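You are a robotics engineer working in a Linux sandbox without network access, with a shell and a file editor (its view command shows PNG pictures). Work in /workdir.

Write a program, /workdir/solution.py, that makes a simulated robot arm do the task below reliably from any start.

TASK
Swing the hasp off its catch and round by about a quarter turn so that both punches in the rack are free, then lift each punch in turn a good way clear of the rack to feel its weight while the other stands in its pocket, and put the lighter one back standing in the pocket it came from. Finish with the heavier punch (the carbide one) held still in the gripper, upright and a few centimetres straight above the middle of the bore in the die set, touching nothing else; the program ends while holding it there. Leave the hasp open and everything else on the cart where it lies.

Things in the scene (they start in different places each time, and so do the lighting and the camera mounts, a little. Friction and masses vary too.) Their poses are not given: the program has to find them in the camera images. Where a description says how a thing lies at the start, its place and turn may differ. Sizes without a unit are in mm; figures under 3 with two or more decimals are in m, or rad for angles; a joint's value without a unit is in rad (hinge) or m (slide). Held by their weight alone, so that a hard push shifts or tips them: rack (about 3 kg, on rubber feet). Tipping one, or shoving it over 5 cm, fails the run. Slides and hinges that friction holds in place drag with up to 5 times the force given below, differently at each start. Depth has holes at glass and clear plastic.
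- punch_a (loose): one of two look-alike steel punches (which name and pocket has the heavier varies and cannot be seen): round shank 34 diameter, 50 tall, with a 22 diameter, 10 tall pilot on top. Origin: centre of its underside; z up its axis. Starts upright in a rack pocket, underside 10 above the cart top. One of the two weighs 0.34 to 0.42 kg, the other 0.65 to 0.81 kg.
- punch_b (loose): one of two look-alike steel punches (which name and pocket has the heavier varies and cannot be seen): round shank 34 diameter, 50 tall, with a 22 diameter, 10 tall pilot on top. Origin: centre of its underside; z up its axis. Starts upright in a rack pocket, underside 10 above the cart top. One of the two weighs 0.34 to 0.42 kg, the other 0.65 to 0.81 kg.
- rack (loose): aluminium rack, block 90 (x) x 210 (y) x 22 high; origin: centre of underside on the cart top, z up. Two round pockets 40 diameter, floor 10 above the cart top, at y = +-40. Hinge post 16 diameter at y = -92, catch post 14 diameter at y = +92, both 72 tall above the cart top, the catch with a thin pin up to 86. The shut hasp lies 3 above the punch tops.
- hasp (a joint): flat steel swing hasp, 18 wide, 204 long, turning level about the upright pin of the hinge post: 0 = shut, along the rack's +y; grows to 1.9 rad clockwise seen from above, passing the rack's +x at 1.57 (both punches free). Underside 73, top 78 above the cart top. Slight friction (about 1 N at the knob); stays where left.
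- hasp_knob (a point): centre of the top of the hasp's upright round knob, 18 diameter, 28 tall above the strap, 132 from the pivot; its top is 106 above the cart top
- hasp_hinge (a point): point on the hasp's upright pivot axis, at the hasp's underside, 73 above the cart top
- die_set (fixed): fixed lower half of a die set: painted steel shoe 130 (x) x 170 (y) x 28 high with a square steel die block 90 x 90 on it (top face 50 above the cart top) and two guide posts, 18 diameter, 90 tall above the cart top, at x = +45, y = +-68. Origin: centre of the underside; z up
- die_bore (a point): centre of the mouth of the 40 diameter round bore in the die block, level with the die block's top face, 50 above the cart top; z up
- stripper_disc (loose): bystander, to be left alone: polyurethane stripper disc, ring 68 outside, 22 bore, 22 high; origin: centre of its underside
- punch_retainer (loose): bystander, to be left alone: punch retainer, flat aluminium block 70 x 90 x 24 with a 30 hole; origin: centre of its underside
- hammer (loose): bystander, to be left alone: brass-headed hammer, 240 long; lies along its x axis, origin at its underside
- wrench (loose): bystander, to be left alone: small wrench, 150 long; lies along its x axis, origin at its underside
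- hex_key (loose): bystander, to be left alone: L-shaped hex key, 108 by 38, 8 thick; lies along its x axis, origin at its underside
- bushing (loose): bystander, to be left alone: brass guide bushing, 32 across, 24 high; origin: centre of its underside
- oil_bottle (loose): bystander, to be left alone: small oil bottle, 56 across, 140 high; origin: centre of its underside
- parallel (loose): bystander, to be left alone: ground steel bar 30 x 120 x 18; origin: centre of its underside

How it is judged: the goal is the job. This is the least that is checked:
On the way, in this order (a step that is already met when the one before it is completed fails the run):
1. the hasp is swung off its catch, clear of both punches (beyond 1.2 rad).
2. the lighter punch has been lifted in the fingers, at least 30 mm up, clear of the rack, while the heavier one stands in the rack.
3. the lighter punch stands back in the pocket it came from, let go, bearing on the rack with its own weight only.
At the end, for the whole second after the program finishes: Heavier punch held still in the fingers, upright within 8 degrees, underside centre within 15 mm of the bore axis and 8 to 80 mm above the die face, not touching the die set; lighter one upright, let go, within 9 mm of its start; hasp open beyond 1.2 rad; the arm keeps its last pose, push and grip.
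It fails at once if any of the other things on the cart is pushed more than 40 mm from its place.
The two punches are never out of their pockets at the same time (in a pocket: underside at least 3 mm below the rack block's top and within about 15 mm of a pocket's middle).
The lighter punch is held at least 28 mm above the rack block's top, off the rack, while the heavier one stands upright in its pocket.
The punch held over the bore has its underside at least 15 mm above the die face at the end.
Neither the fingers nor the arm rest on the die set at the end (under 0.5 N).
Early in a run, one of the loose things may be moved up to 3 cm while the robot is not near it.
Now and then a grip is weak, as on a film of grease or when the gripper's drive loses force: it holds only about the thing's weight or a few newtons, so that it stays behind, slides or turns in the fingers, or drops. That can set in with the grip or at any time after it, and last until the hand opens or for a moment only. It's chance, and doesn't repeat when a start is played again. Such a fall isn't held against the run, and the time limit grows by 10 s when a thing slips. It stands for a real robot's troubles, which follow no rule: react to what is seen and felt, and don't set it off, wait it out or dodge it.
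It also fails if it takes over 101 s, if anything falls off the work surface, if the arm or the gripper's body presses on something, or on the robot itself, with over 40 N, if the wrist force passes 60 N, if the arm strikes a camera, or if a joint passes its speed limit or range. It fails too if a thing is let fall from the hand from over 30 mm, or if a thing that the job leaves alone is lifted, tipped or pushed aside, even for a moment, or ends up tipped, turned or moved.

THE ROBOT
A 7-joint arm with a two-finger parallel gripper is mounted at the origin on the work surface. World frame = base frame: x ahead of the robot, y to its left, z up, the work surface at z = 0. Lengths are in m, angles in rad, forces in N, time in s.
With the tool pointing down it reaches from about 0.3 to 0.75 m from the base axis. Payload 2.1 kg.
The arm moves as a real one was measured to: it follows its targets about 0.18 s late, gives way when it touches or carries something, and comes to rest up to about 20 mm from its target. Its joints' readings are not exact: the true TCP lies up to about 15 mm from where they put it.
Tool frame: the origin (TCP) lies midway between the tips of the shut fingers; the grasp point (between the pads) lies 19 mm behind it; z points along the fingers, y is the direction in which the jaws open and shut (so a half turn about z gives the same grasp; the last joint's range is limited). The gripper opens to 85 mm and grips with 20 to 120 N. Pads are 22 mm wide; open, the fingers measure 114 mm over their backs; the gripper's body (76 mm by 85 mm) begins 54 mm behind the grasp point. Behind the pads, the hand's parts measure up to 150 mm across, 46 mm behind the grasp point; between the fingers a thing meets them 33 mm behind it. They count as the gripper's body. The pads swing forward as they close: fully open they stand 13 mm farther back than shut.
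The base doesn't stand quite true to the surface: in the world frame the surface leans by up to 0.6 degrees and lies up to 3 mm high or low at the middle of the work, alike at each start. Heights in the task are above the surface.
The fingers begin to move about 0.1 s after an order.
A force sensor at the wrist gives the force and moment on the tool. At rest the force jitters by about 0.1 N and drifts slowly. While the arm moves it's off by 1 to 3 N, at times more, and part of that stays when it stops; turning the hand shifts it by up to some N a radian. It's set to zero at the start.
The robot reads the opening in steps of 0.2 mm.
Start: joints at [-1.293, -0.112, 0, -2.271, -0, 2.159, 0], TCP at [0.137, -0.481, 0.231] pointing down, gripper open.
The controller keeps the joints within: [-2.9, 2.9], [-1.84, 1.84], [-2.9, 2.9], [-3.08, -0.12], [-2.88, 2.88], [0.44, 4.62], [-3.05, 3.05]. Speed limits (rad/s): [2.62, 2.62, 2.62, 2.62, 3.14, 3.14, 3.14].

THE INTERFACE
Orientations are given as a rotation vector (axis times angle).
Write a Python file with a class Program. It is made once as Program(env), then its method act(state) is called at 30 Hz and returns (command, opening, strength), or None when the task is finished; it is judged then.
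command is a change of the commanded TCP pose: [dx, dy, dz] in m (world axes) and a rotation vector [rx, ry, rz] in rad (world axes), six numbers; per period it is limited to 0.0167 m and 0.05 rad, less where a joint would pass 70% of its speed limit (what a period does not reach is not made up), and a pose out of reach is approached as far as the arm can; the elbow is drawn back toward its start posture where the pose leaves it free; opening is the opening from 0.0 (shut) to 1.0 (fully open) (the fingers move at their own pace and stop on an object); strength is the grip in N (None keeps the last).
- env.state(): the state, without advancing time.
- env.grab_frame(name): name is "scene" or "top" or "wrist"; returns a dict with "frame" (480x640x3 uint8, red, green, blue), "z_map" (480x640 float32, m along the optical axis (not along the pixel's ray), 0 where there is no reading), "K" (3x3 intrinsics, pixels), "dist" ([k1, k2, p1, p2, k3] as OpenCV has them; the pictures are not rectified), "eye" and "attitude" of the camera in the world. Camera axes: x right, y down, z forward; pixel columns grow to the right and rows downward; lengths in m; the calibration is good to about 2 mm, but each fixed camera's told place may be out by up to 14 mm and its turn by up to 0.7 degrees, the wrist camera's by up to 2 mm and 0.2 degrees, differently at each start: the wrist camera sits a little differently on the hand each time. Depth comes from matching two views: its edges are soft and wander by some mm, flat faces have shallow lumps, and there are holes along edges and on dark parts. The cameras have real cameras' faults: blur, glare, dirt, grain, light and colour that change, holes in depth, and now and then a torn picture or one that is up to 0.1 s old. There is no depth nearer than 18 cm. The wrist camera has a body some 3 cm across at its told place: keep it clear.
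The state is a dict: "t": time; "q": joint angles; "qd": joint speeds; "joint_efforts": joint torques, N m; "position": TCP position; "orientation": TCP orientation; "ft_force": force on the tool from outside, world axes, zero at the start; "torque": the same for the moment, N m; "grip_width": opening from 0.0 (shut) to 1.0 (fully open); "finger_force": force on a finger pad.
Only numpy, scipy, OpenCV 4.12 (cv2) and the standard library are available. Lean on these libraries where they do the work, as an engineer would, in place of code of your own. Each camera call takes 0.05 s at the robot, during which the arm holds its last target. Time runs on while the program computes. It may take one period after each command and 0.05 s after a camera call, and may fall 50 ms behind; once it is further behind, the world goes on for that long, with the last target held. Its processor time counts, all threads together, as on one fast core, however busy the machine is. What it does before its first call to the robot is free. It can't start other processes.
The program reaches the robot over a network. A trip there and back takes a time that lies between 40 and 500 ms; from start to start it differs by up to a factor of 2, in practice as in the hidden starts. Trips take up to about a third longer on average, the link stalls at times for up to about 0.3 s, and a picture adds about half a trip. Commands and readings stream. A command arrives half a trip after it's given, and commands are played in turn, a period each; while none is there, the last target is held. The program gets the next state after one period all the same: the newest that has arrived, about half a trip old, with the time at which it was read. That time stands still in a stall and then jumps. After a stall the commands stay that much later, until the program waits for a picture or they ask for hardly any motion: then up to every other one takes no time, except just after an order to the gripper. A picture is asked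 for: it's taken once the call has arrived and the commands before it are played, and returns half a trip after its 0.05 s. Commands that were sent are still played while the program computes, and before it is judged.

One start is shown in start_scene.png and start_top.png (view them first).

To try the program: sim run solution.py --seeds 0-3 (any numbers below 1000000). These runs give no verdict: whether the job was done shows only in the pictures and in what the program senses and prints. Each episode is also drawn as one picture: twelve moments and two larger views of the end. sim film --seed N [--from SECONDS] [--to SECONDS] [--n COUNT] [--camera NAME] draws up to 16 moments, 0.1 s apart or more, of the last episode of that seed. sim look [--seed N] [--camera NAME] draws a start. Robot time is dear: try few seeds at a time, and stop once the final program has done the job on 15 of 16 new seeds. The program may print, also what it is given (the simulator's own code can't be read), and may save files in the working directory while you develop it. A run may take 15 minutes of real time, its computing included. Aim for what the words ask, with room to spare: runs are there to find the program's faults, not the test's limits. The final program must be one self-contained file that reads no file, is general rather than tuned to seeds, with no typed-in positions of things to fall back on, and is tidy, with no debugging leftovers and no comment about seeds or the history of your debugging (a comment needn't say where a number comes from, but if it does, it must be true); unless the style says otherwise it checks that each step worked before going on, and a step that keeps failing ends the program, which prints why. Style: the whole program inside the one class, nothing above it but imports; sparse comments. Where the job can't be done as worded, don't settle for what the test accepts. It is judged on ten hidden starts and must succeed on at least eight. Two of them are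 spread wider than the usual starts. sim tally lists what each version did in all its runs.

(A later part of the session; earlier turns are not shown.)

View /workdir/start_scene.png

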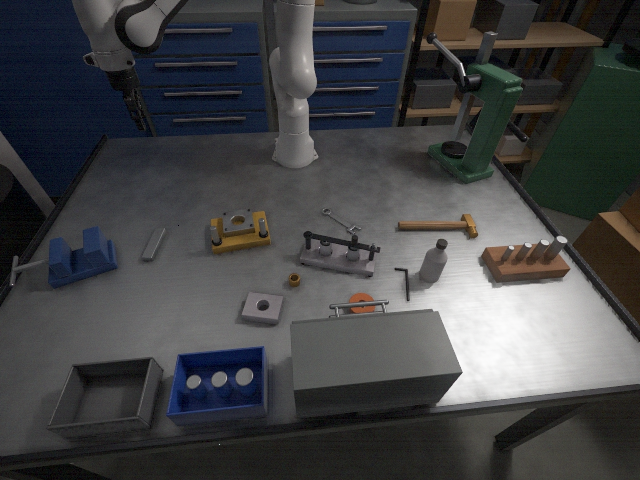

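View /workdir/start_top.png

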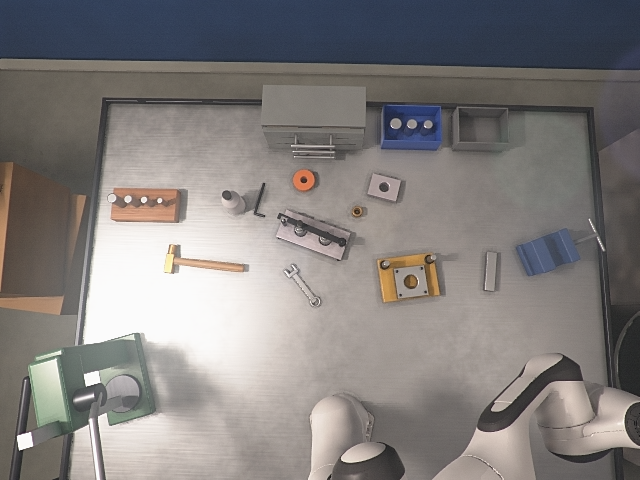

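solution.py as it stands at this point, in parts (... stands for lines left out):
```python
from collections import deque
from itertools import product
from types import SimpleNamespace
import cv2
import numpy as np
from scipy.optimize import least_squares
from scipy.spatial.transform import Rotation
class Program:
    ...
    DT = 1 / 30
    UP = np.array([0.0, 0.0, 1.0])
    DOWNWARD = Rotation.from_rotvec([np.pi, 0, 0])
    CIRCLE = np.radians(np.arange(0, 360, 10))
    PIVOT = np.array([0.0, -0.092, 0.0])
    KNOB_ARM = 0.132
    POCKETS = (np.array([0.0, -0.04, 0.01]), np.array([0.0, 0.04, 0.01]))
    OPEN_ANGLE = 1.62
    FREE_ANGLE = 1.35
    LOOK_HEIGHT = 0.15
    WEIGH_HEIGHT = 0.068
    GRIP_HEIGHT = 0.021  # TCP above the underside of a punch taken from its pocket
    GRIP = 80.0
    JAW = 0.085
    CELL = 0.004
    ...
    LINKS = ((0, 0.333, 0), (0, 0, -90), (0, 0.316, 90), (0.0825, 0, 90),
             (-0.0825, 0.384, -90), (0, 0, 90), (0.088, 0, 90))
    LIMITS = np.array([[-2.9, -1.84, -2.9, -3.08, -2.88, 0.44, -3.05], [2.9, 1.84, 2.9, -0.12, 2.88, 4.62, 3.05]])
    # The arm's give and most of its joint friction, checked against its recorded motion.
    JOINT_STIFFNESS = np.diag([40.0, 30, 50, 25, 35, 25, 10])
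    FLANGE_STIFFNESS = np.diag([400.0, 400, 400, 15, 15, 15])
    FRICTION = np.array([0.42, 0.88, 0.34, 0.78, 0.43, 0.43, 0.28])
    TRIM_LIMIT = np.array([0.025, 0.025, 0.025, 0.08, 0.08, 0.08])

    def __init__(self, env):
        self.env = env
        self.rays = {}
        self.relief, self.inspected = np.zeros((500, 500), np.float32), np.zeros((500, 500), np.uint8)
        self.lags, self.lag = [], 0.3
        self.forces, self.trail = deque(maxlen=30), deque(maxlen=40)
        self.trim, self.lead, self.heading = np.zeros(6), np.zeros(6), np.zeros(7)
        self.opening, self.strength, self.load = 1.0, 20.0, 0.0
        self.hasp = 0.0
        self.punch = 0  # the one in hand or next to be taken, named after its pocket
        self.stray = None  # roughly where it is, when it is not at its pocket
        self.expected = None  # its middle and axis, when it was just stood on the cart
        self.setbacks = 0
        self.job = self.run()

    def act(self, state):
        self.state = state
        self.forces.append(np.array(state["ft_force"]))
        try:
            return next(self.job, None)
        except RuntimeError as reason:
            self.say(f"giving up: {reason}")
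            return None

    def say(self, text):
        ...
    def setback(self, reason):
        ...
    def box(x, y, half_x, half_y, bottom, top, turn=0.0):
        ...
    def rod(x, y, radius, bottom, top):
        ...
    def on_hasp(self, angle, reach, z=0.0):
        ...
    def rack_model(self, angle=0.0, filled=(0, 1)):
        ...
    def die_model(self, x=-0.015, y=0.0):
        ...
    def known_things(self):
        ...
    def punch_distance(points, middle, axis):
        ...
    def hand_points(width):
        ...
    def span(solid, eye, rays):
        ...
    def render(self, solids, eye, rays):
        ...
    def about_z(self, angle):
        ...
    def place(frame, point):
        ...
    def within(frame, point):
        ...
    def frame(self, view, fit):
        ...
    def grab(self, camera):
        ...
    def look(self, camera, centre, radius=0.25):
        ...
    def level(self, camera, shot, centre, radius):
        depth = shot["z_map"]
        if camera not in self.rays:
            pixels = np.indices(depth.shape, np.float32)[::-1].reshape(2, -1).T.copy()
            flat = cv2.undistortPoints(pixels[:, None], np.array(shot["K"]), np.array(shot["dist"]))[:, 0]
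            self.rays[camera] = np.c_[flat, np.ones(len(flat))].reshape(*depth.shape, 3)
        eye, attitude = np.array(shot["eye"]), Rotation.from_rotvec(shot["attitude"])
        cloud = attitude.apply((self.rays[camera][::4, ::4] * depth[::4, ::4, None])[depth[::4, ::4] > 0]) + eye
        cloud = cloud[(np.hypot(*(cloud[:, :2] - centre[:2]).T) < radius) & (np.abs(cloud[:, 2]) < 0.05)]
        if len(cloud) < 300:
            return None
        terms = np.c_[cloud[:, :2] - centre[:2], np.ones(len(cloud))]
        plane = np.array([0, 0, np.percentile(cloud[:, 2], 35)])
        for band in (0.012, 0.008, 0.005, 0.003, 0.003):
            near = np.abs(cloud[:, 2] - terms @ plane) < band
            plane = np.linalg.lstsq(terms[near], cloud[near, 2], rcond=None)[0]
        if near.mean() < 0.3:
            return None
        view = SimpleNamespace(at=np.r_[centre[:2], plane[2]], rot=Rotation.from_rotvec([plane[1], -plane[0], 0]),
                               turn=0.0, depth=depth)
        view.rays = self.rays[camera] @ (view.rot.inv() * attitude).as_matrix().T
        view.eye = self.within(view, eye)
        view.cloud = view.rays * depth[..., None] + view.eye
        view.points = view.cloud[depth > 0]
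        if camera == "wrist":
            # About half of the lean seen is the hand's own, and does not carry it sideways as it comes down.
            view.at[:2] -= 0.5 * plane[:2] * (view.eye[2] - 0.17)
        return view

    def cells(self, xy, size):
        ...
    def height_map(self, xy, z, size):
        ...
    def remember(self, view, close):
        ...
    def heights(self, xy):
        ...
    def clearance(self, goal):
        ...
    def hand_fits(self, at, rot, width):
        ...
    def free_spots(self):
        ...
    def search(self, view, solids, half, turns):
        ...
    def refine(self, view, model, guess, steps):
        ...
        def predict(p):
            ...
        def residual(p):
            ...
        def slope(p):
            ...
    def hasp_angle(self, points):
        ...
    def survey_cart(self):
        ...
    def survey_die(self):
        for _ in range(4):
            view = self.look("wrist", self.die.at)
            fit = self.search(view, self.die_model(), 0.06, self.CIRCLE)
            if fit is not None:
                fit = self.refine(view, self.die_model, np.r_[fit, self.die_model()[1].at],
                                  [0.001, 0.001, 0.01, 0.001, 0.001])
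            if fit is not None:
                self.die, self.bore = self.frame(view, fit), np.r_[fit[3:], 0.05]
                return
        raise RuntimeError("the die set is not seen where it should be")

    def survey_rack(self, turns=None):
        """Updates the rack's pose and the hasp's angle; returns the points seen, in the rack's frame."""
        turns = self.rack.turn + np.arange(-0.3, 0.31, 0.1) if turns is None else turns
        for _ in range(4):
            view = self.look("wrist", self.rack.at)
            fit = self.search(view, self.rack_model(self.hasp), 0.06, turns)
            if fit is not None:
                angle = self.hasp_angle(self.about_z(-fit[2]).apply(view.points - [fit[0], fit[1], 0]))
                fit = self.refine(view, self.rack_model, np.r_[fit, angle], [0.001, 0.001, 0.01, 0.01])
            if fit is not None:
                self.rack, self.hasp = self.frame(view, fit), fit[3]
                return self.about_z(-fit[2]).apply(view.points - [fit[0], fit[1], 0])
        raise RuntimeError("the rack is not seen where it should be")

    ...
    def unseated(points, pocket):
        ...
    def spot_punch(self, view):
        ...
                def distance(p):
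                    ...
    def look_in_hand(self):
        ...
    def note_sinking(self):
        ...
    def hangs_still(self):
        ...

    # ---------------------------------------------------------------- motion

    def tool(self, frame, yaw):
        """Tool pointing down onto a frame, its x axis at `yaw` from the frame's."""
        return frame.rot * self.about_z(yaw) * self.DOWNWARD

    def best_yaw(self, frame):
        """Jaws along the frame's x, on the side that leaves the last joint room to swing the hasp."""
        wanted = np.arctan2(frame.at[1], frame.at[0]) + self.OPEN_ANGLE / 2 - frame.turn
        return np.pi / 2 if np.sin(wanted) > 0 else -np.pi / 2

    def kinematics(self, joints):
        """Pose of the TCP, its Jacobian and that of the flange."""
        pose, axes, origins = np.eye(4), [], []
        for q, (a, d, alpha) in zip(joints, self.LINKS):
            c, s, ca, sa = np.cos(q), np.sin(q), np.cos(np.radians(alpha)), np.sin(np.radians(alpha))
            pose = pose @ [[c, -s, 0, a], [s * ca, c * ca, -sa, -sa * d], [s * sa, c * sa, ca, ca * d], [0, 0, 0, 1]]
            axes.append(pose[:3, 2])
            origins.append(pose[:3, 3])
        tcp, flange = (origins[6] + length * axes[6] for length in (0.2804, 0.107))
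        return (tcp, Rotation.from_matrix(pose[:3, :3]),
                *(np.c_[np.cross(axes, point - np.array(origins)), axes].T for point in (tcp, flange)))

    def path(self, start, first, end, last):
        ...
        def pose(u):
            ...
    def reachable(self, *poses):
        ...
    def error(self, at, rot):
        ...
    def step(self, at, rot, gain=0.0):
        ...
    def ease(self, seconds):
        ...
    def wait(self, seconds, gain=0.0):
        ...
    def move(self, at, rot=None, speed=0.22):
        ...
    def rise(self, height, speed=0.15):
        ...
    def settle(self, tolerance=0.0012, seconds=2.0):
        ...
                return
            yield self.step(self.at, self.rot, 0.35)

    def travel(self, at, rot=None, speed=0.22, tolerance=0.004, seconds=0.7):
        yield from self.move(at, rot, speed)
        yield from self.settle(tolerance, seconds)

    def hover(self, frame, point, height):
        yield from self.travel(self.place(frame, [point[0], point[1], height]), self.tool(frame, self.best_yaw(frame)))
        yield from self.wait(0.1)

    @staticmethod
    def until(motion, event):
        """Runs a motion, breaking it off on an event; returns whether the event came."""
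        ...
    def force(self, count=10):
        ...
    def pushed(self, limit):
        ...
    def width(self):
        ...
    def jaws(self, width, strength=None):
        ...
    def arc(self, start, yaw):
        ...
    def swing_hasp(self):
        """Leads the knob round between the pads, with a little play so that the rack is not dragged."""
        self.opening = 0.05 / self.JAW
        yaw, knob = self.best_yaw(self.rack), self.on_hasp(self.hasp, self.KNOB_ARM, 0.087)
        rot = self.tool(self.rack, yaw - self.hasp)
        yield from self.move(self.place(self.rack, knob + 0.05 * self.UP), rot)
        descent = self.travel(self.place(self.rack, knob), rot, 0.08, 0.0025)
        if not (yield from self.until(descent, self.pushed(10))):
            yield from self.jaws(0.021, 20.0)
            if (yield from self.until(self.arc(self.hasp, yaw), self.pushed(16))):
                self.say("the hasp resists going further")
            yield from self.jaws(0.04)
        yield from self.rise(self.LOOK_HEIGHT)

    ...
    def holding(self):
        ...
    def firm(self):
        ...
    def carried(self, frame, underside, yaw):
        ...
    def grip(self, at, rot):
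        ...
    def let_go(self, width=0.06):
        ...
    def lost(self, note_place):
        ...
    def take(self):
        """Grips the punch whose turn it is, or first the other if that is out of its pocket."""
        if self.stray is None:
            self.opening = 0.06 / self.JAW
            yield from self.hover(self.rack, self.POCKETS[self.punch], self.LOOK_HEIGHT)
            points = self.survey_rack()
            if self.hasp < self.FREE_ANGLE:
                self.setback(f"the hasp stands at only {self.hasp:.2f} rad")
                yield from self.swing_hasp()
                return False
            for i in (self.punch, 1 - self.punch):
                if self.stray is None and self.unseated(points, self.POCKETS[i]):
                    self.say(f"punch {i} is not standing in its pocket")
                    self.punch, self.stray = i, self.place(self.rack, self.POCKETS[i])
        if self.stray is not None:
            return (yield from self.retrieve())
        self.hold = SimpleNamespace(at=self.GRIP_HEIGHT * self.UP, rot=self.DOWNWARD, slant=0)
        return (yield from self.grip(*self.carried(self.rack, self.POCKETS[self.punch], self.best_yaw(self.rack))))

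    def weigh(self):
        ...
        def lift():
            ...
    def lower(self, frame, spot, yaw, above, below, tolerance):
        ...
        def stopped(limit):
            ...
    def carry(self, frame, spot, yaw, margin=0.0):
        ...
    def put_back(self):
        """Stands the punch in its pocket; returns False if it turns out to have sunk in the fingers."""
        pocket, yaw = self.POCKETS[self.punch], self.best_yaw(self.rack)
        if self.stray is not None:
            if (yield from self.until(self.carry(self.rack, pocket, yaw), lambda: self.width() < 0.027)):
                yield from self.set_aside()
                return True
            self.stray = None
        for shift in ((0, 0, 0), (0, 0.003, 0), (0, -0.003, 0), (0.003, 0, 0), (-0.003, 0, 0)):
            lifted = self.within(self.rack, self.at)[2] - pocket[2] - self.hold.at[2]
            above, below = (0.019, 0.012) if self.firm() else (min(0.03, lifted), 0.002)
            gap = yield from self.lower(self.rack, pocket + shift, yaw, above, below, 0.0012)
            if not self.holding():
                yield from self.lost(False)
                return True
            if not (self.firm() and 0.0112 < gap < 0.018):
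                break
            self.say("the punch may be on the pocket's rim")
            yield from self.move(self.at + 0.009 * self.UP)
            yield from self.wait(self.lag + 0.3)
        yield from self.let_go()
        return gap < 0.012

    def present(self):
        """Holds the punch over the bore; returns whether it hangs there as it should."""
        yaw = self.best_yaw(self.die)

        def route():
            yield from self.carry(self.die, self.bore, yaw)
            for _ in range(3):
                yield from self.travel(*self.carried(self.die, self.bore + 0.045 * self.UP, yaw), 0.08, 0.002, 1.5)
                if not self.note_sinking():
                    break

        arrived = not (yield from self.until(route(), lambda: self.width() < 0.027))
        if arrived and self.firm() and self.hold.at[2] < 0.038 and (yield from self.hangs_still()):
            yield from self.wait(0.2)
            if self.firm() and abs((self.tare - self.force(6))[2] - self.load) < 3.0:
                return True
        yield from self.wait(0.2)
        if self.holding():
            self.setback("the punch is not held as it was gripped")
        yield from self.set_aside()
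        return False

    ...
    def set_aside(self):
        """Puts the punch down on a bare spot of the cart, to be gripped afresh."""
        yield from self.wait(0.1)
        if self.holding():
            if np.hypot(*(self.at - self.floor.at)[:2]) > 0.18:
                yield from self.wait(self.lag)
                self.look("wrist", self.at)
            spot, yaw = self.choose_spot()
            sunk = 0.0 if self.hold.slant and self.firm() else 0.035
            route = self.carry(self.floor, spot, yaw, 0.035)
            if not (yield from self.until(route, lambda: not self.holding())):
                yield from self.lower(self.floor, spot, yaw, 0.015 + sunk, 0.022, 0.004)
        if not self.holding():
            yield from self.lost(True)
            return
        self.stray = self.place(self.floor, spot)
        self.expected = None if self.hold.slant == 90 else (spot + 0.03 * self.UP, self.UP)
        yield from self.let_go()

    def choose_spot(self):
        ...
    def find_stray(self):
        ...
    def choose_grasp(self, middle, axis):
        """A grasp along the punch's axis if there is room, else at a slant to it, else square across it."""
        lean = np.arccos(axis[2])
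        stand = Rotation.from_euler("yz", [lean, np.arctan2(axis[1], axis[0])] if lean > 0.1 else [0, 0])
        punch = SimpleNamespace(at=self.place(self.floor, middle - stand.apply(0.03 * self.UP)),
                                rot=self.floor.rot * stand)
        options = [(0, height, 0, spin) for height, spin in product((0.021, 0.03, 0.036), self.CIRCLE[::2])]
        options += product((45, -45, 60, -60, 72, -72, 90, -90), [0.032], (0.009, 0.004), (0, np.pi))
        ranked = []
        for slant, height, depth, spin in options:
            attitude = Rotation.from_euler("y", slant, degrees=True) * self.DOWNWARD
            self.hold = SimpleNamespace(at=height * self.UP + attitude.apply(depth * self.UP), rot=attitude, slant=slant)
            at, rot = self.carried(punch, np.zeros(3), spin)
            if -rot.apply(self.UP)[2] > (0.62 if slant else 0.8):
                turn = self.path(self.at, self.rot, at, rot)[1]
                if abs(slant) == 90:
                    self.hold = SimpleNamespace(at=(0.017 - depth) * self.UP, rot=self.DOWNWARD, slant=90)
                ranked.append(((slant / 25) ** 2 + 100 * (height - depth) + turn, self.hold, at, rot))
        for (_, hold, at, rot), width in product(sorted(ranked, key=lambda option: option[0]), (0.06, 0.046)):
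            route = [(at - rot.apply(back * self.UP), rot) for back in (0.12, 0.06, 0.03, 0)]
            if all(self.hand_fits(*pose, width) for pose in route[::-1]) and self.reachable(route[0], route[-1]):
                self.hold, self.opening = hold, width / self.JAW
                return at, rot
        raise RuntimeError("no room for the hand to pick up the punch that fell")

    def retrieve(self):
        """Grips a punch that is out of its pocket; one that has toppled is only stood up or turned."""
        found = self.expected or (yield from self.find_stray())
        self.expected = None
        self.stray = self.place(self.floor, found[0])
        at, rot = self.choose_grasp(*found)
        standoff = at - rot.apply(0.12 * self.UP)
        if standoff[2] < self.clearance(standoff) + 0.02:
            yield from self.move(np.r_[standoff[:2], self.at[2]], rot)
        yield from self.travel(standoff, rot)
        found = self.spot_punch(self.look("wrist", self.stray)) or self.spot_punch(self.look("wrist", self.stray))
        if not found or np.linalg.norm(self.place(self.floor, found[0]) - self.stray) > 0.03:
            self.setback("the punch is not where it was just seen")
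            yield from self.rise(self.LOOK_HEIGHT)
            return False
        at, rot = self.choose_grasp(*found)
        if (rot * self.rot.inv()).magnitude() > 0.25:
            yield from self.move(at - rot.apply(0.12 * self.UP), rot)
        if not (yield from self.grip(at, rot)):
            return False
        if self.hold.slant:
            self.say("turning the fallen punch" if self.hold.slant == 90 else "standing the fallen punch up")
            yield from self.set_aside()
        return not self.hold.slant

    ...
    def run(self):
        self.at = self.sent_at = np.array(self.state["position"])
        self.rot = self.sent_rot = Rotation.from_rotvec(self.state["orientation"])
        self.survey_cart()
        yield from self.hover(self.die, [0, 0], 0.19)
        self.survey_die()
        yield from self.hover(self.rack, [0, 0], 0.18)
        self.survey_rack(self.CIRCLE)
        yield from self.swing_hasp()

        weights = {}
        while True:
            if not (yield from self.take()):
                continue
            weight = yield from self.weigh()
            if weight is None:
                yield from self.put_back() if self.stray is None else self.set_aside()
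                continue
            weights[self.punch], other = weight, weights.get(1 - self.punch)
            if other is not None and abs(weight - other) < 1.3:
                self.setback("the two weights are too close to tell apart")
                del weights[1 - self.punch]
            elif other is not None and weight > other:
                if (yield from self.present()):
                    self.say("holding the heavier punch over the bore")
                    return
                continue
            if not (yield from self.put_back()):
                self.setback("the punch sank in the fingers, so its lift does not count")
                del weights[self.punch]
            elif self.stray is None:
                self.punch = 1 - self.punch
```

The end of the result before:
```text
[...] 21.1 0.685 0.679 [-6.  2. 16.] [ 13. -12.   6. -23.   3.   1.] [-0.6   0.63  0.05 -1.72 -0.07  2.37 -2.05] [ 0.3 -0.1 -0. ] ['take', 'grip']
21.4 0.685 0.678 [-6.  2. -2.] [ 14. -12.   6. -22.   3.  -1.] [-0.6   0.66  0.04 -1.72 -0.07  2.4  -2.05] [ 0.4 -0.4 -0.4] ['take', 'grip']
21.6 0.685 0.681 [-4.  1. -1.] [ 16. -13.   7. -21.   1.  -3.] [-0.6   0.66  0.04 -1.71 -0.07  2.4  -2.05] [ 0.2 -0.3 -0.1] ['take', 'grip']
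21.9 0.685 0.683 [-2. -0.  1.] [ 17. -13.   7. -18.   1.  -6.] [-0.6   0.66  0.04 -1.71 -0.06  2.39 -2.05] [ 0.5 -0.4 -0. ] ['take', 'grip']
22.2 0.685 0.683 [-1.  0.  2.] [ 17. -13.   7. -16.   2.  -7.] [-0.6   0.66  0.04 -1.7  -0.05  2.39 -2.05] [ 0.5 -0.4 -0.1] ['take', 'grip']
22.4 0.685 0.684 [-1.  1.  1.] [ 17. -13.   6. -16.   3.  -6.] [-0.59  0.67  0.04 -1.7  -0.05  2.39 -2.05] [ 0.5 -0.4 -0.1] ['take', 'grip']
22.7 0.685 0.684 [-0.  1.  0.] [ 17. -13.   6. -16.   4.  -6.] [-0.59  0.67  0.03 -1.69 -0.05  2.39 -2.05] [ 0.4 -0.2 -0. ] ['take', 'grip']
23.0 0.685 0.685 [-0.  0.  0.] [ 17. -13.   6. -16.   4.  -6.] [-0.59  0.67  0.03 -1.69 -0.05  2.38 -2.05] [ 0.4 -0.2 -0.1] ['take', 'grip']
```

```bash
cd /workdir; python3 - <<'E'
s=open('solution.py').read()
def rep(a,b,n=1):
    global s
    assert s.count(a)==n,(a,s.count(a))
    s=s.replace(a,b)
a=s.index("    def arc(");b=s.index("        if not (yield from self.until(descent")
s=s[:a]+'''    def at_knob(self, angle):
        """Tool pose astride the knob; far from the base the hand leans, so that the arm need not stretch."""
        at = self.place(self.rack, self.on_hasp(angle, self.KNOB_ARM, 0.087))
        along = self.rack.rot.apply([np.sin(angle), np.cos(angle), 0])
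        radius = np.hypot(*at[:2])
        outward = along[:2] @ at[:2] / radius
        lean = np.clip((radius - 0.74) / 0.28, 0, 0.45) * np.clip(2 * outward, -1, 1)
        tilt = Rotation.from_rotvec(lean * np.cross(along, self.UP))
        return at + 0.008 * abs(lean) * self.UP, tilt * self.tool(self.rack, self.rack_yaw() - angle)

    def arc(self):
        start = self.hasp
        for u in self.ease(1.2 + self.OPEN_ANGLE - start):
            self.hasp = start + u * (self.OPEN_ANGLE - start)
            yield self.step(*self.at_knob(self.hasp), 0.1)
        yield from self.wait(self.lag + 0.15)

    def swing_hasp(self):
        """Leads the knob round between the pads, with a little play so that the rack is not dragged."""
        self.opening = 0.05 / self.JAW
        at, rot = self.at_knob(self.hasp)
        yield from self.move(at + 0.05 * self.UP, rot)
        descent = self.travel(at, rot, 0.08, 0.0025)
'''+s[b:]
rep("self.arc(self.hasp, yaw)","self.arc()")
a=s.index("    def best_yaw(");b=s.index("    def kinematics")
s=s[:a]+'''    def rack_yaw(self):
        """Jaws along the rack's x, on the side that leaves the last joint room to swing the hasp."""
        wanted = np.arctan2(self.rack.at[1], self.rack.at[0]) + self.OPEN_ANGLE / 2 - self.rack.turn
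        return np.pi / 2 if np.sin(wanted) > 0 else -np.pi / 2

    def die_yaw(self):
        """As nearly the hand's turn at the rack as the last joint allows."""
        bearing = np.arctan2(self.die.at[1], self.die.at[0])
        rack_bearing = np.arctan2(self.rack.at[1], self.rack.at[0])
        yaw = rack_bearing + np.angle(np.exp(1j * (self.rack.turn + self.rack_yaw() - rack_bearing)))
        return np.clip(yaw, bearing - 2.2, bearing + 2.2) - self.die.turn

'''+s[b:]
rep("""    def hover(self, frame, point, height):
        yield from self.travel(self.place(frame, [point[0], point[1], height]), self.tool(frame, self.best_yaw(frame)))""","""    def hover(self, frame, point, height, yaw):
        yield from self.travel(self.place(frame, [point[0], point[1], height]), self.tool(frame, yaw))""")
rep("self.hover(self.die, [0, 0], 0.19)","self.hover(self.die, [0, 0], 0.19, self.die_yaw())")
rep("self.hover(self.rack, [0, 0], 0.18)","self.hover(self.rack, [0, 0], 0.18, self.rack_yaw())")
rep("self.POCKETS[self.punch], self.LOOK_HEIGHT)","self.POCKETS[self.punch], self.LOOK_HEIGHT, self.rack_yaw())")
s=s.replace("self.best_yaw(self.rack)","self.rack_yaw()").replace("self.best_yaw(self.die)","self.die_yaw()")
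rep("self.die_model(), 0.06,","self.die_model(), 0.08,");rep("self.rack_model(self.hasp), 0.06,","self.rack_model(self.hasp), 0.08,")
rep("[0.025, 0.025, 0.025, 0.08, 0.08, 0.08]","[0.03, 0.03, 0.03, 0.08, 0.08, 0.08]")
rep("""        raise RuntimeError("no room for the hand to pick up the punch that fell")
""","""        return None
""")
a=s.index("        self.stray = self.place(self.floor, found[0])");b=s.index("        if (rot * self.rot.inv()).magnitude()")
s=s[:a]+'''        self.stray = self.place(self.floor, found[0])
        grasp = self.choose_grasp(*found)
        if grasp:
            standoff, rot = grasp[0] - grasp[1].apply(0.12 * self.UP), grasp[1]
            if standoff[2] < self.clearance(standoff) + 0.02:
                yield from self.move(np.r_[standoff[:2], self.at[2]], rot)
            yield from self.travel(standoff, rot)
            found = self.spot_punch(self.look("wrist", self.stray)) or self.spot_punch(self.look("wrist", self.stray))
            still_there = found and np.linalg.norm(self.place(self.floor, found[0]) - self.stray) < 0.03
            grasp = still_there and self.choose_grasp(*found)
        if not grasp:
            self.setback("the fallen punch is rolling, out of reach or hemmed in")
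            yield from self.rise(self.LOOK_HEIGHT)
            return False
        at, rot = grasp
'''+s[b:]
open('solution.py','w').write(s)
E
cat solution.py wrap.txt > dev.py
cat > flip.txt <<'E'
_B2 = Program
class Program(_B2):
    def rack_yaw(s): return -super().rack_yaw()
E
cat dev.py flip.txt > ff.py; sim run dev.py --seeds 10; sim run ff.py --seeds 8; awk 'length>120' solution.py
```

```text
seed 10: ran (42.89 s, 1.76 s of it while the program computed)
  peaks (forces smoothed over 0.04 s; joint_speed as a share of its limit): {'wrist_N': 7.78, 'joint_speed': 0.35}
  printed:
    log 22980158_25569
      8.6 s    dbg rack [ 0.5804 -0.328   0.0052] -0.051 hasp 0.042 punches [array([-9. , -1.8]), array([-7.4, -1.2])] lag 0.31
     18.9 s    dbg rack [ 0.5799 -0.3282  0.0043] -0.048 hasp 1.542 punches [array([-0.1, -0.7]), array([ 0.5, -0.7])] lag 0.32
     25.1 s  punch 0 weighs 4.1 N
     28.4 s    dbg lower gap 0.8 err [-0.633  -0.2288] F [-0.3719  0.2738 -1.023 ]
     31.5 s    dbg rack [ 0.5814 -0.3279  0.0057] -0.040 hasp 1.560 punches [array([ 1.7, -0.7]), array([ 0. , -0.3])] lag 0.32
     36.7 s  punch 1 weighs 6.8 N
     41.5 s  holding the heavier punch over the bore
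seed 10 drawn, picture: /workdir/pics/film_22_10.png
1 run
seed 8: ran (58.88 s, 1.97 s of it while the program computed)
  peaks (forces smoothed over 0.04 s; joint_speed as a share of its limit): {'wrist_N': 8.45, 'joint_speed': 0.41}
  printed:
    log 23030815_26524
      8.5 s    dbg rack [ 0.443  -0.2726  0.0065] 0.148 hasp 0.039 punches [array([-6.1, -0. ]), array([-7.2,  4.2])] lag 0.34
     19.1 s    dbg rack [ 0.4426 -0.273   0.0061] 0.148 hasp 1.550 punches [array([0.1, 0.7]), array([0. , 0.1])] lag 0.35
     25.3 s  punch 0 weighs 7.3 N
     29.7 s    dbg lower gap 1.3 err [-1.8297  0.3975] F [-1.0056  0.3967 -1.8283]
     32.9 s    dbg rack [ 0.4438 -0.2722  0.0071] 0.155 hasp 1.550 punches [array([-0.5,  1.4]), array([-0.3,  0.8])] lag 0.35
     39.7 s  punch 1 weighs 3.8 N
     43.9 s    dbg lower gap 1.2 err [-1.6665  1.4656] F [-1.3374  0.656   3.1919]
     46.9 s    dbg rack [ 0.4429 -0.2734  0.0061] 0.147 hasp 1.538 punches [array([0.1, 1.1]), array([-0. , -1.3])] lag 0.35
     52.4 s  punch 0 weighs 7.3 N
     57.5 s  holding the heavier punch over the bore
seed 8 drawn, picture: /workdir/pics/film_23_8.png
1 run
            self.hold = SimpleNamespace(at=height * self.UP + attitude.apply(depth * self.UP), rot=attitude, slant=slant)
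```

```bash
cd /workdir; python3 - <<'E'
s=open('solution.py').read()
def rep(a,b,n=1):
    global s
    assert s.count(a)==n,(a,s.count(a))
    s=s.replace(a,b)
rep("""            self.hold = SimpleNamespace(at=height * self.UP + attitude.apply(depth * self.UP), rot=attitude, slant=slant)
""","""            tip = height * self.UP + attitude.apply(depth * self.UP)
            self.hold = SimpleNamespace(at=tip, rot=attitude, slant=slant)
""")
rep("# About half of the lean seen is the hand's own, and does not carry it sideways as it comes down.","# Half the lean seen is put down to the hand's own tilt, which does not move it sideways going down.")
rep("""        self.hasp = 0.0
""","""        self.hasp = 0.0
        self.hold = None  # the tool's pose in the frame of the punch it holds
""")
rep("""            self.say("the punch may be on the pocket's rim")
""","""            self.say("the punch may have met the pocket's rim")
""")
rep("""            for i in (self.punch, 1 - self.punch):
""","""            self.say(f"the hasp stands open at {self.hasp:.2f} rad")
            for i in (self.punch, 1 - self.punch):
""")
rep("""            self.say(f"the hasp stands open at {self.hasp:.2f} rad")
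""","")
rep("""        yield from self.let_go()
        return gap < 0.012
""","""        yield from self.let_go()
        self.say(f"punch {self.punch} put back, hasp at {self.hasp:.2f} rad")
        return gap < 0.012
""")
open('solution.py','w').write(s)
E
sed -n '/- hasp$/,$p' solution.py; wc -l solution.py; sim run solution.py --seeds 100-103
```

```text
    # ------------------------------------------------------------------ hasp

    def at_knob(self, angle):
        """Tool pose astride the knob; far from the base the hand leans, so that the arm need not stretch."""
        at = self.place(self.rack, self.on_hasp(angle, self.KNOB_ARM, 0.087))
        along = self.rack.rot.apply([np.sin(angle), np.cos(angle), 0])
        radius = np.hypot(*at[:2])
        outward = along[:2] @ at[:2] / radius
        lean = np.clip((radius - 0.74) / 0.28, 0, 0.45) * np.clip(2 * outward, -1, 1)
        tilt = Rotation.from_rotvec(lean * np.cross(along, self.UP))
        return at + 0.008 * abs(lean) * self.UP, tilt * self.tool(self.rack, self.rack_yaw() - angle)

    def arc(self):
        start = self.hasp
        for u in self.ease(1.2 + self.OPEN_ANGLE - start):
            self.hasp = start + u * (self.OPEN_ANGLE - start)
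            yield self.step(*self.at_knob(self.hasp), 0.1)
        yield from self.wait(self.lag + 0.15)

    def swing_hasp(self):
        """Leads the knob round between the pads, with a little play so that the rack is not dragged."""
        self.opening = 0.05 / self.JAW
        at, rot = self.at_knob(self.hasp)
        yield from self.move(at + 0.05 * self.UP, rot)
        descent = self.travel(at, rot, 0.08, 0.0025)
        if not (yield from self.until(descent, self.pushed(10))):
            yield from self.jaws(0.021, 20.0)
            if (yield from self.until(self.arc(), self.pushed(16))):
                self.say("the hasp resists going further")
            yield from self.jaws(0.04)
        yield from self.rise(self.LOOK_HEIGHT)

    # --------------------------------------------------------------- punches

    def holding(self):
        return self.width() > 0.015

    def firm(self):
        return abs(self.width() - self.gripped) < 0.0015 and self.state["finger_force"] > 0.65 * self.GRIP

    def carried(self, frame, underside, yaw):
        """Tool pose that puts the held punch upright with its underside at a point of a frame."""
        rot = frame.rot * self.about_z(yaw)
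        return self.place(frame, underside) + rot.apply(self.hold.at), rot * self.hold.rot

    def grip(self, at, rot):
        """Advances the open hand to a pose and closes it; returns whether it has a punch's shank."""
        span = self.opening * self.JAW
        if (yield from self.until(self.travel(at, rot, 0.1, 0.0012, 2.0), self.pushed(12))):
            self.setback("the fingers met something on the way to the punch")
        else:
            yield from self.wait(0.15)
            self.tare = self.force()
            yield from self.jaws(0.0, self.GRIP)
            self.gripped = self.width()
            if 0.028 < self.gripped < 0.038 and self.firm():
                self.load = 5.0
                return True
            self.setback("no firm grip on the shank")
        yield from self.let_go(span)
        return False

    def let_go(self, width=0.06):
        """Opens the hand and draws it back along the fingers, then up."""
        self.load = 0.0
        if self.width() < width - 0.003:
            yield from self.jaws(width)
        if self.rot.apply(self.UP)[2] > -0.95:
            yield from self.move(self.at - self.rot.apply(0.06 * self.UP), None, 0.1)
        yield from self.rise(self.LOOK_HEIGHT)

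    def lost(self, note_place):
        self.setback("the punch slipped out of the fingers")
        if note_place:
            self.stray = np.array(self.state["position"])
        self.load = 0.0
        yield from self.rise(self.LOOK_HEIGHT)
        yield from self.jaws(0.06)

    def take(self):
        """Grips the punch whose turn it is, or first the other if that is out of its pocket."""
        if self.stray is None:
            self.opening = 0.06 / self.JAW
            yield from self.hover(self.rack, self.POCKETS[self.punch], self.LOOK_HEIGHT, self.rack_yaw())
            points = self.survey_rack()
            if self.hasp < self.FREE_ANGLE:
                self.setback(f"the hasp stands at only {self.hasp:.2f} rad")
                yield from self.swing_hasp()
                return False
            for i in (self.punch, 1 - self.punch):
                if self.stray is None and self.unseated(points, self.POCKETS[i]):
                    self.say(f"punch {i} is not standing in its pocket")
                    self.punch, self.stray = i, self.place(self.rack, self.POCKETS[i])
        if self.stray is not None:
            return (yield from self.retrieve())
        self.hold = SimpleNamespace(at=self.GRIP_HEIGHT * self.UP, rot=self.DOWNWARD, slant=0)
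        return (yield from self.grip(*self.carried(self.rack, self.POCKETS[self.punch], self.rack_yaw())))

    def weigh(self):
        """Lifts the punch clear and returns its weight, or None if the grip did not hold."""
        height = self.WEIGH_HEIGHT if self.stray is None else self.clearance(self.at)

        def lift():
            yield from self.rise(height + self.hold.at[2], 0.06)
            yield from self.settle(0.003, 0.6)
            if self.note_sinking():
                yield from self.rise(height + self.hold.at[2] + 0.005, 0.06)
                yield from self.settle(0.003, 0.6)
            yield from self.wait(0.35)

        if not (yield from self.until(lift(), lambda: not self.firm())):
            weight = (self.tare - self.force())[2]
            if 2.0 < weight < 10.0:
                self.load = weight
                self.say(f"punch {self.punch} weighs {weight:.1f} N")
                return weight
        self.setback("the grip did not hold during the lift")
        return None

    def lower(self, frame, spot, yaw, above, below, tolerance):
        """Lowers the punch onto a spot until it bears; returns how far short of the spot it stopped.

        It creeps from `above` the spot to at most `below` it."""
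        goal, rot = self.carried(frame, spot, yaw)
        up, hanging = frame.rot.apply(self.UP), self.force()[2]

        def stopped(limit):
            return self.force(3)[2] - hanging > limit or not self.holding()

        speed = max(0.06 if self.firm() else 0.04, ((self.at - goal) @ up - above) / 1.4)
        approach = self.travel(goal + above * up, rot, speed, tolerance, 2.0 if self.firm() else 0.5)
        yield from self.until(approach, lambda: stopped(5.0))
        while (self.at - goal) @ up > -below:
            if stopped(2.5):
                yield from self.wait(self.lag)
                if stopped(2.0):
                    break
            yield self.step(self.at - 0.02 * self.DT * up, rot, np.array([0.25, 0.25, 0, 0.25, 0.25, 0.25]))
        else:
            yield from self.wait(self.lag)
        gap = (self.state["position"] - goal) @ up
        self.at = self.at + (max(gap - 0.003, -below / 2) - (self.at - goal) @ up) * up
        return gap

    def carry(self, frame, spot, yaw, margin=0.0):
        """Takes the punch over everything in the way to straight above a spot."""
        height = self.clearance(self.place(frame, spot)) + margin
        yield from self.rise(height + self.hold.at[2], 0.1)
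        yield from self.move(*self.carried(frame, [spot[0], spot[1], height], yaw))

    def put_back(self):
        """Stands the punch in its pocket; returns False if it turns out to have sunk in the fingers."""
        pocket, yaw = self.POCKETS[self.punch], self.rack_yaw()
        if self.stray is not None:
            if (yield from self.until(self.carry(self.rack, pocket, yaw), lambda: self.width() < 0.027)):
                yield from self.set_aside()
                return True
            self.stray = None
        for shift in ((0, 0, 0), (0, 0.003, 0), (0, -0.003, 0), (0.003, 0, 0), (-0.003, 0, 0)):
            lifted = self.within(self.rack, self.at)[2] - pocket[2] - self.hold.at[2]
            above, below = (0.019, 0.012) if self.firm() else (min(0.03, lifted), 0.002)
            gap = yield from self.lower(self.rack, pocket + shift, yaw, above, below, 0.0012)
            if not self.holding():
                yield from self.lost(False)
                return True
            if not (self.firm() and 0.0112 < gap < 0.018):
                break
            self.say("the punch may have met the pocket's rim")
            yield from self.move(self.at + 0.009 * self.UP)
            yield from self.wait(self.lag + 0.3)
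        yield from self.let_go()
        self.say(f"punch {self.punch} put back, hasp at {self.hasp:.2f} rad")
        return gap < 0.012

    def present(self):
        """Holds the punch over the bore; returns whether it hangs there as it should."""
        yaw = self.die_yaw()

        def route():
            yield from self.carry(self.die, self.bore, yaw)
            for _ in range(3):
                yield from self.travel(*self.carried(self.die, self.bore + 0.045 * self.UP, yaw), 0.08, 0.002, 1.5)
                if not self.note_sinking():
                    break

        arrived = not (yield from self.until(route(), lambda: self.width() < 0.027))
        if arrived and self.firm() and self.hold.at[2] < 0.038 and (yield from self.hangs_still()):
            yield from self.wait(0.2)
            if self.firm() and abs((self.tare - self.force(6))[2] - self.load) < 3.0:
                return True
        yield from self.wait(0.2)
        if self.holding():
            self.setback("the punch is not held as it was gripped")
        yield from self.set_aside()
        return False

    # -------------------------------------------------------------- recovery

    def set_aside(self):
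        """Puts the punch down on a bare spot of the cart, to be gripped afresh."""
        yield from self.wait(0.1)
        if self.holding():
            if np.hypot(*(self.at - self.floor.at)[:2]) > 0.18:
                yield from self.wait(self.lag)
                self.look("wrist", self.at)
            spot, yaw = self.choose_spot()
            sunk = 0.0 if self.hold.slant and self.firm() else 0.035
            route = self.carry(self.floor, spot, yaw, 0.035)
            if not (yield from self.until(route, lambda: not self.holding())):
                yield from self.lower(self.floor, spot, yaw, 0.015 + sunk, 0.022, 0.004)
        if not self.holding():
            yield from self.lost(True)
            return
        self.stray = self.place(self.floor, spot)
        self.expected = None if self.hold.slant == 90 else (spot + 0.03 * self.UP, self.UP)
        yield from self.let_go()

    def choose_spot(self):
        lifted = self.at + max(0.14 - self.at[2], 0) * self.UP, self.rot
        for spot in self.free_spots()[:120:4]:
            # A punch that stays lying is laid across the arm, where the wrist can lean over it.
            across = np.arctan2(*self.place(self.floor, spot)[1::-1]) + np.array([-np.pi / 2, np.pi / 2])
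            yaws = across if self.hold.slant == 90 else self.CIRCLE[::3]
            poses = sorted(((self.carried(self.floor, spot, yaw), yaw) for yaw in yaws),
                           key=lambda option: self.path(*lifted, *option[0])[1])
            for (at, rot), yaw in poses[:8]:
                if self.hand_fits(at, rot, 0.06) and self.reachable(lifted, (at + 0.12 * self.UP, rot), (at, rot)):
                    return spot, yaw
        raise RuntimeError("no bare spot within reach to stand the punch on")

    def find_stray(self):
        rot = self.tool(self.rack, self.rack_yaw())
        for shift in (0.07, 0.3, -0.16):
            centre = self.stray + rot.apply([shift, 0, 0])
            centre *= np.clip(np.hypot(*centre[:2]), 0.38, 0.64) / np.hypot(*centre[:2])
            yield from self.travel(np.r_[centre[:2], 0.22], rot)
            for _ in range(2):
                found = self.spot_punch(self.look("wrist", centre - rot.apply([0.07, 0, 0])))
                if found:
                    return found
        raise RuntimeError("the punch that fell is not to be seen")

    def choose_grasp(self, middle, axis):
        """A grasp along the punch's axis if there is room, else at a slant to it, else square across it."""
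        lean = np.arccos(axis[2])
        stand = Rotation.from_euler("yz", [lean, np.arctan2(axis[1], axis[0])] if lean > 0.1 else [0, 0])
        punch = SimpleNamespace(at=self.place(self.floor, middle - stand.apply(0.03 * self.UP)),
                                rot=self.floor.rot * stand)
        options = [(0, height, 0, spin) for height, spin in product((0.021, 0.03, 0.036), self.CIRCLE[::2])]
        options += product((45, -45, 60, -60, 72, -72, 90, -90), [0.032], (0.009, 0.004), (0, np.pi))
        ranked = []
        for slant, height, depth, spin in options:
            attitude = Rotation.from_euler("y", slant, degrees=True) * self.DOWNWARD
            tip = height * self.UP + attitude.apply(depth * self.UP)
            self.hold = SimpleNamespace(at=tip, rot=attitude, slant=slant)
            at, rot = self.carried(punch, np.zeros(3), spin)
            if -rot.apply(self.UP)[2] > (0.62 if slant else 0.8):
                turn = self.path(self.at, self.rot, at, rot)[1]
                if abs(slant) == 90:
                    self.hold = SimpleNamespace(at=(0.017 - depth) * self.UP, rot=self.DOWNWARD, slant=90)
                ranked.append(((slant / 25) ** 2 + 100 * (height - depth) + turn, self.hold, at, rot))
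        for (_, hold, at, rot), width in product(sorted(ranked, key=lambda option: option[0]), (0.06, 0.046)):
            route = [(at - rot.apply(back * self.UP), rot) for back in (0.12, 0.06, 0.03, 0)]
            if all(self.hand_fits(*pose, width) for pose in route[::-1]) and self.reachable(route[0], route[-1]):
                self.hold, self.opening = hold, width / self.JAW
                return at, rot
        return None

    def retrieve(self):
        """Grips a punch that is out of its pocket; one that has toppled is only stood up or turned."""
        found = self.expected or (yield from self.find_stray())
        self.expected = None
        self.stray = self.place(self.floor, found[0])
        grasp = self.choose_grasp(*found)
        if grasp:
            standoff, rot = grasp[0] - grasp[1].apply(0.12 * self.UP), grasp[1]
            if standoff[2] < self.clearance(standoff) + 0.02:
                yield from self.move(np.r_[standoff[:2], self.at[2]], rot)
            yield from self.travel(standoff, rot)
            found = self.spot_punch(self.look("wrist", self.stray)) or self.spot_punch(self.look("wrist", self.stray))
            still_there = found and np.linalg.norm(self.place(self.floor, found[0]) - self.stray) < 0.03
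            grasp = still_there and self.choose_grasp(*found)
        if not grasp:
            self.setback("the fallen punch is rolling, out of reach or hemmed in")
            yield from self.rise(self.LOOK_HEIGHT)
            return False
        at, rot = grasp
        if (rot * self.rot.inv()).magnitude() > 0.25:
            yield from self.move(at - rot.apply(0.12 * self.UP), rot)
        if not (yield from self.grip(at, rot)):
            return False
        if self.hold.slant:
            self.say("turning the fallen punch" if self.hold.slant == 90 else "standing the fallen punch up")
            yield from self.set_aside()
        return not self.hold.slant

    # ------------------------------------------------------------------ task

    def run(self):
        self.at = self.sent_at = np.array(self.state["position"])
        self.rot = self.sent_rot = Rotation.from_rotvec(self.state["orientation"])
        self.survey_cart()
        yield from self.hover(self.die, [0, 0], 0.19, self.die_yaw())
        self.survey_die()
        yield from self.hover(self.rack, [0, 0], 0.18, self.rack_yaw())
        self.survey_rack(self.CIRCLE)
        yield from self.swing_hasp()

        weights = {}
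        while True:
            if not (yield from self.take()):
                continue
            weight = yield from self.weigh()
            if weight is None:
                yield from self.put_back() if self.stray is None else self.set_aside()
                continue
            weights[self.punch], other = weight, weights.get(1 - self.punch)
            if other is not None and abs(weight - other) < 1.3:
                self.setback("the two weights are too close to tell apart")
                del weights[1 - self.punch]
            elif other is not None and weight > other:
                if (yield from self.present()):
                    self.say("holding the heavier punch over the bore")
                    return
                continue
            if not (yield from self.put_back()):
                self.setback("the punch sank in the fingers, so its lift does not count")
                del weights[self.punch]
            elif self.stray is None:
                self.punch = 1 - self.punch
939 solution.py
seed 100: ran (58.03 s, 1.81 s of it while the program computed)
  peaks (forces smoothed over 0.04 s; joint_speed as a share of its limit): {'wrist_N': 8.65, 'joint_speed': 0.37}
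  printed:
     24.4 s  punch 0 weighs 7.7 N
     29.8 s  punch 0 put back, hasp at 1.58 rad
     38.6 s  punch 1 weighs 3.7 N
     43.5 s  punch 1 put back, hasp at 1.58 rad
     51.6 s  punch 0 weighs 7.7 N
     56.6 s  holding the heavier punch over the bore
seed 101: ran (42.94 s, 1.66 s of it while the program computed)
  peaks (forces smoothed over 0.04 s; joint_speed as a share of its limit): {'wrist_N': 8.49, 'joint_speed': 0.34}
  printed:
     24.3 s  punch 0 weighs 3.6 N
     29.2 s  punch 0 put back, hasp at 1.56 rad
     37.4 s  punch 1 weighs 7.5 N
     41.5 s  holding the heavier punch over the bore
seed 102: ran (41.76 s, 1.68 s of it while the program computed)
  peaks (forces smoothed over 0.04 s; joint_speed as a share of its limit): {'wrist_N': 8.48, 'joint_speed': 0.38}
  printed:
     24.4 s  punch 0 weighs 4.0 N
     29.2 s  punch 0 put back, hasp at 1.57 rad
     35.9 s  punch 1 weighs 7.2 N
     40.4 s  holding the heavier punch over the bore
seed 103: ran (78.46 s, 2.6 s of it while the program computed)
  peaks (forces smoothed over 0.04 s; joint_speed as a share of its limit): {'wrist_N': 8.9, 'joint_speed': 0.39}
  printed:
     25.3 s  punch 0 weighs 7.7 N
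     29.6 s  punch 0 put back, hasp at 1.57 rad
     37.6 s  the grip did not hold during the lift
     42.6 s  punch 1 put back, hasp at 1.57 rad
     48.3 s  the grip did not hold during the lift
     51.4 s  punch 1 put back, hasp at 1.56 rad
     59.4 s  punch 1 weighs 3.8 N
     64.7 s  punch 1 put back, hasp at 1.56 rad
     71.8 s  punch 0 weighs 7.9 N
     77.0 s  holding the heavier punch over the bore
seed 100 drawn, picture: /workdir/pics/film_27_100.png
seed 101 drawn, picture: /workdir/pics/film_27_101.png
seed 102 drawn, picture: /workdir/pics/film_27_102.png
seed 103 drawn, picture: /workdir/pics/film_27_103.png
4 run
```

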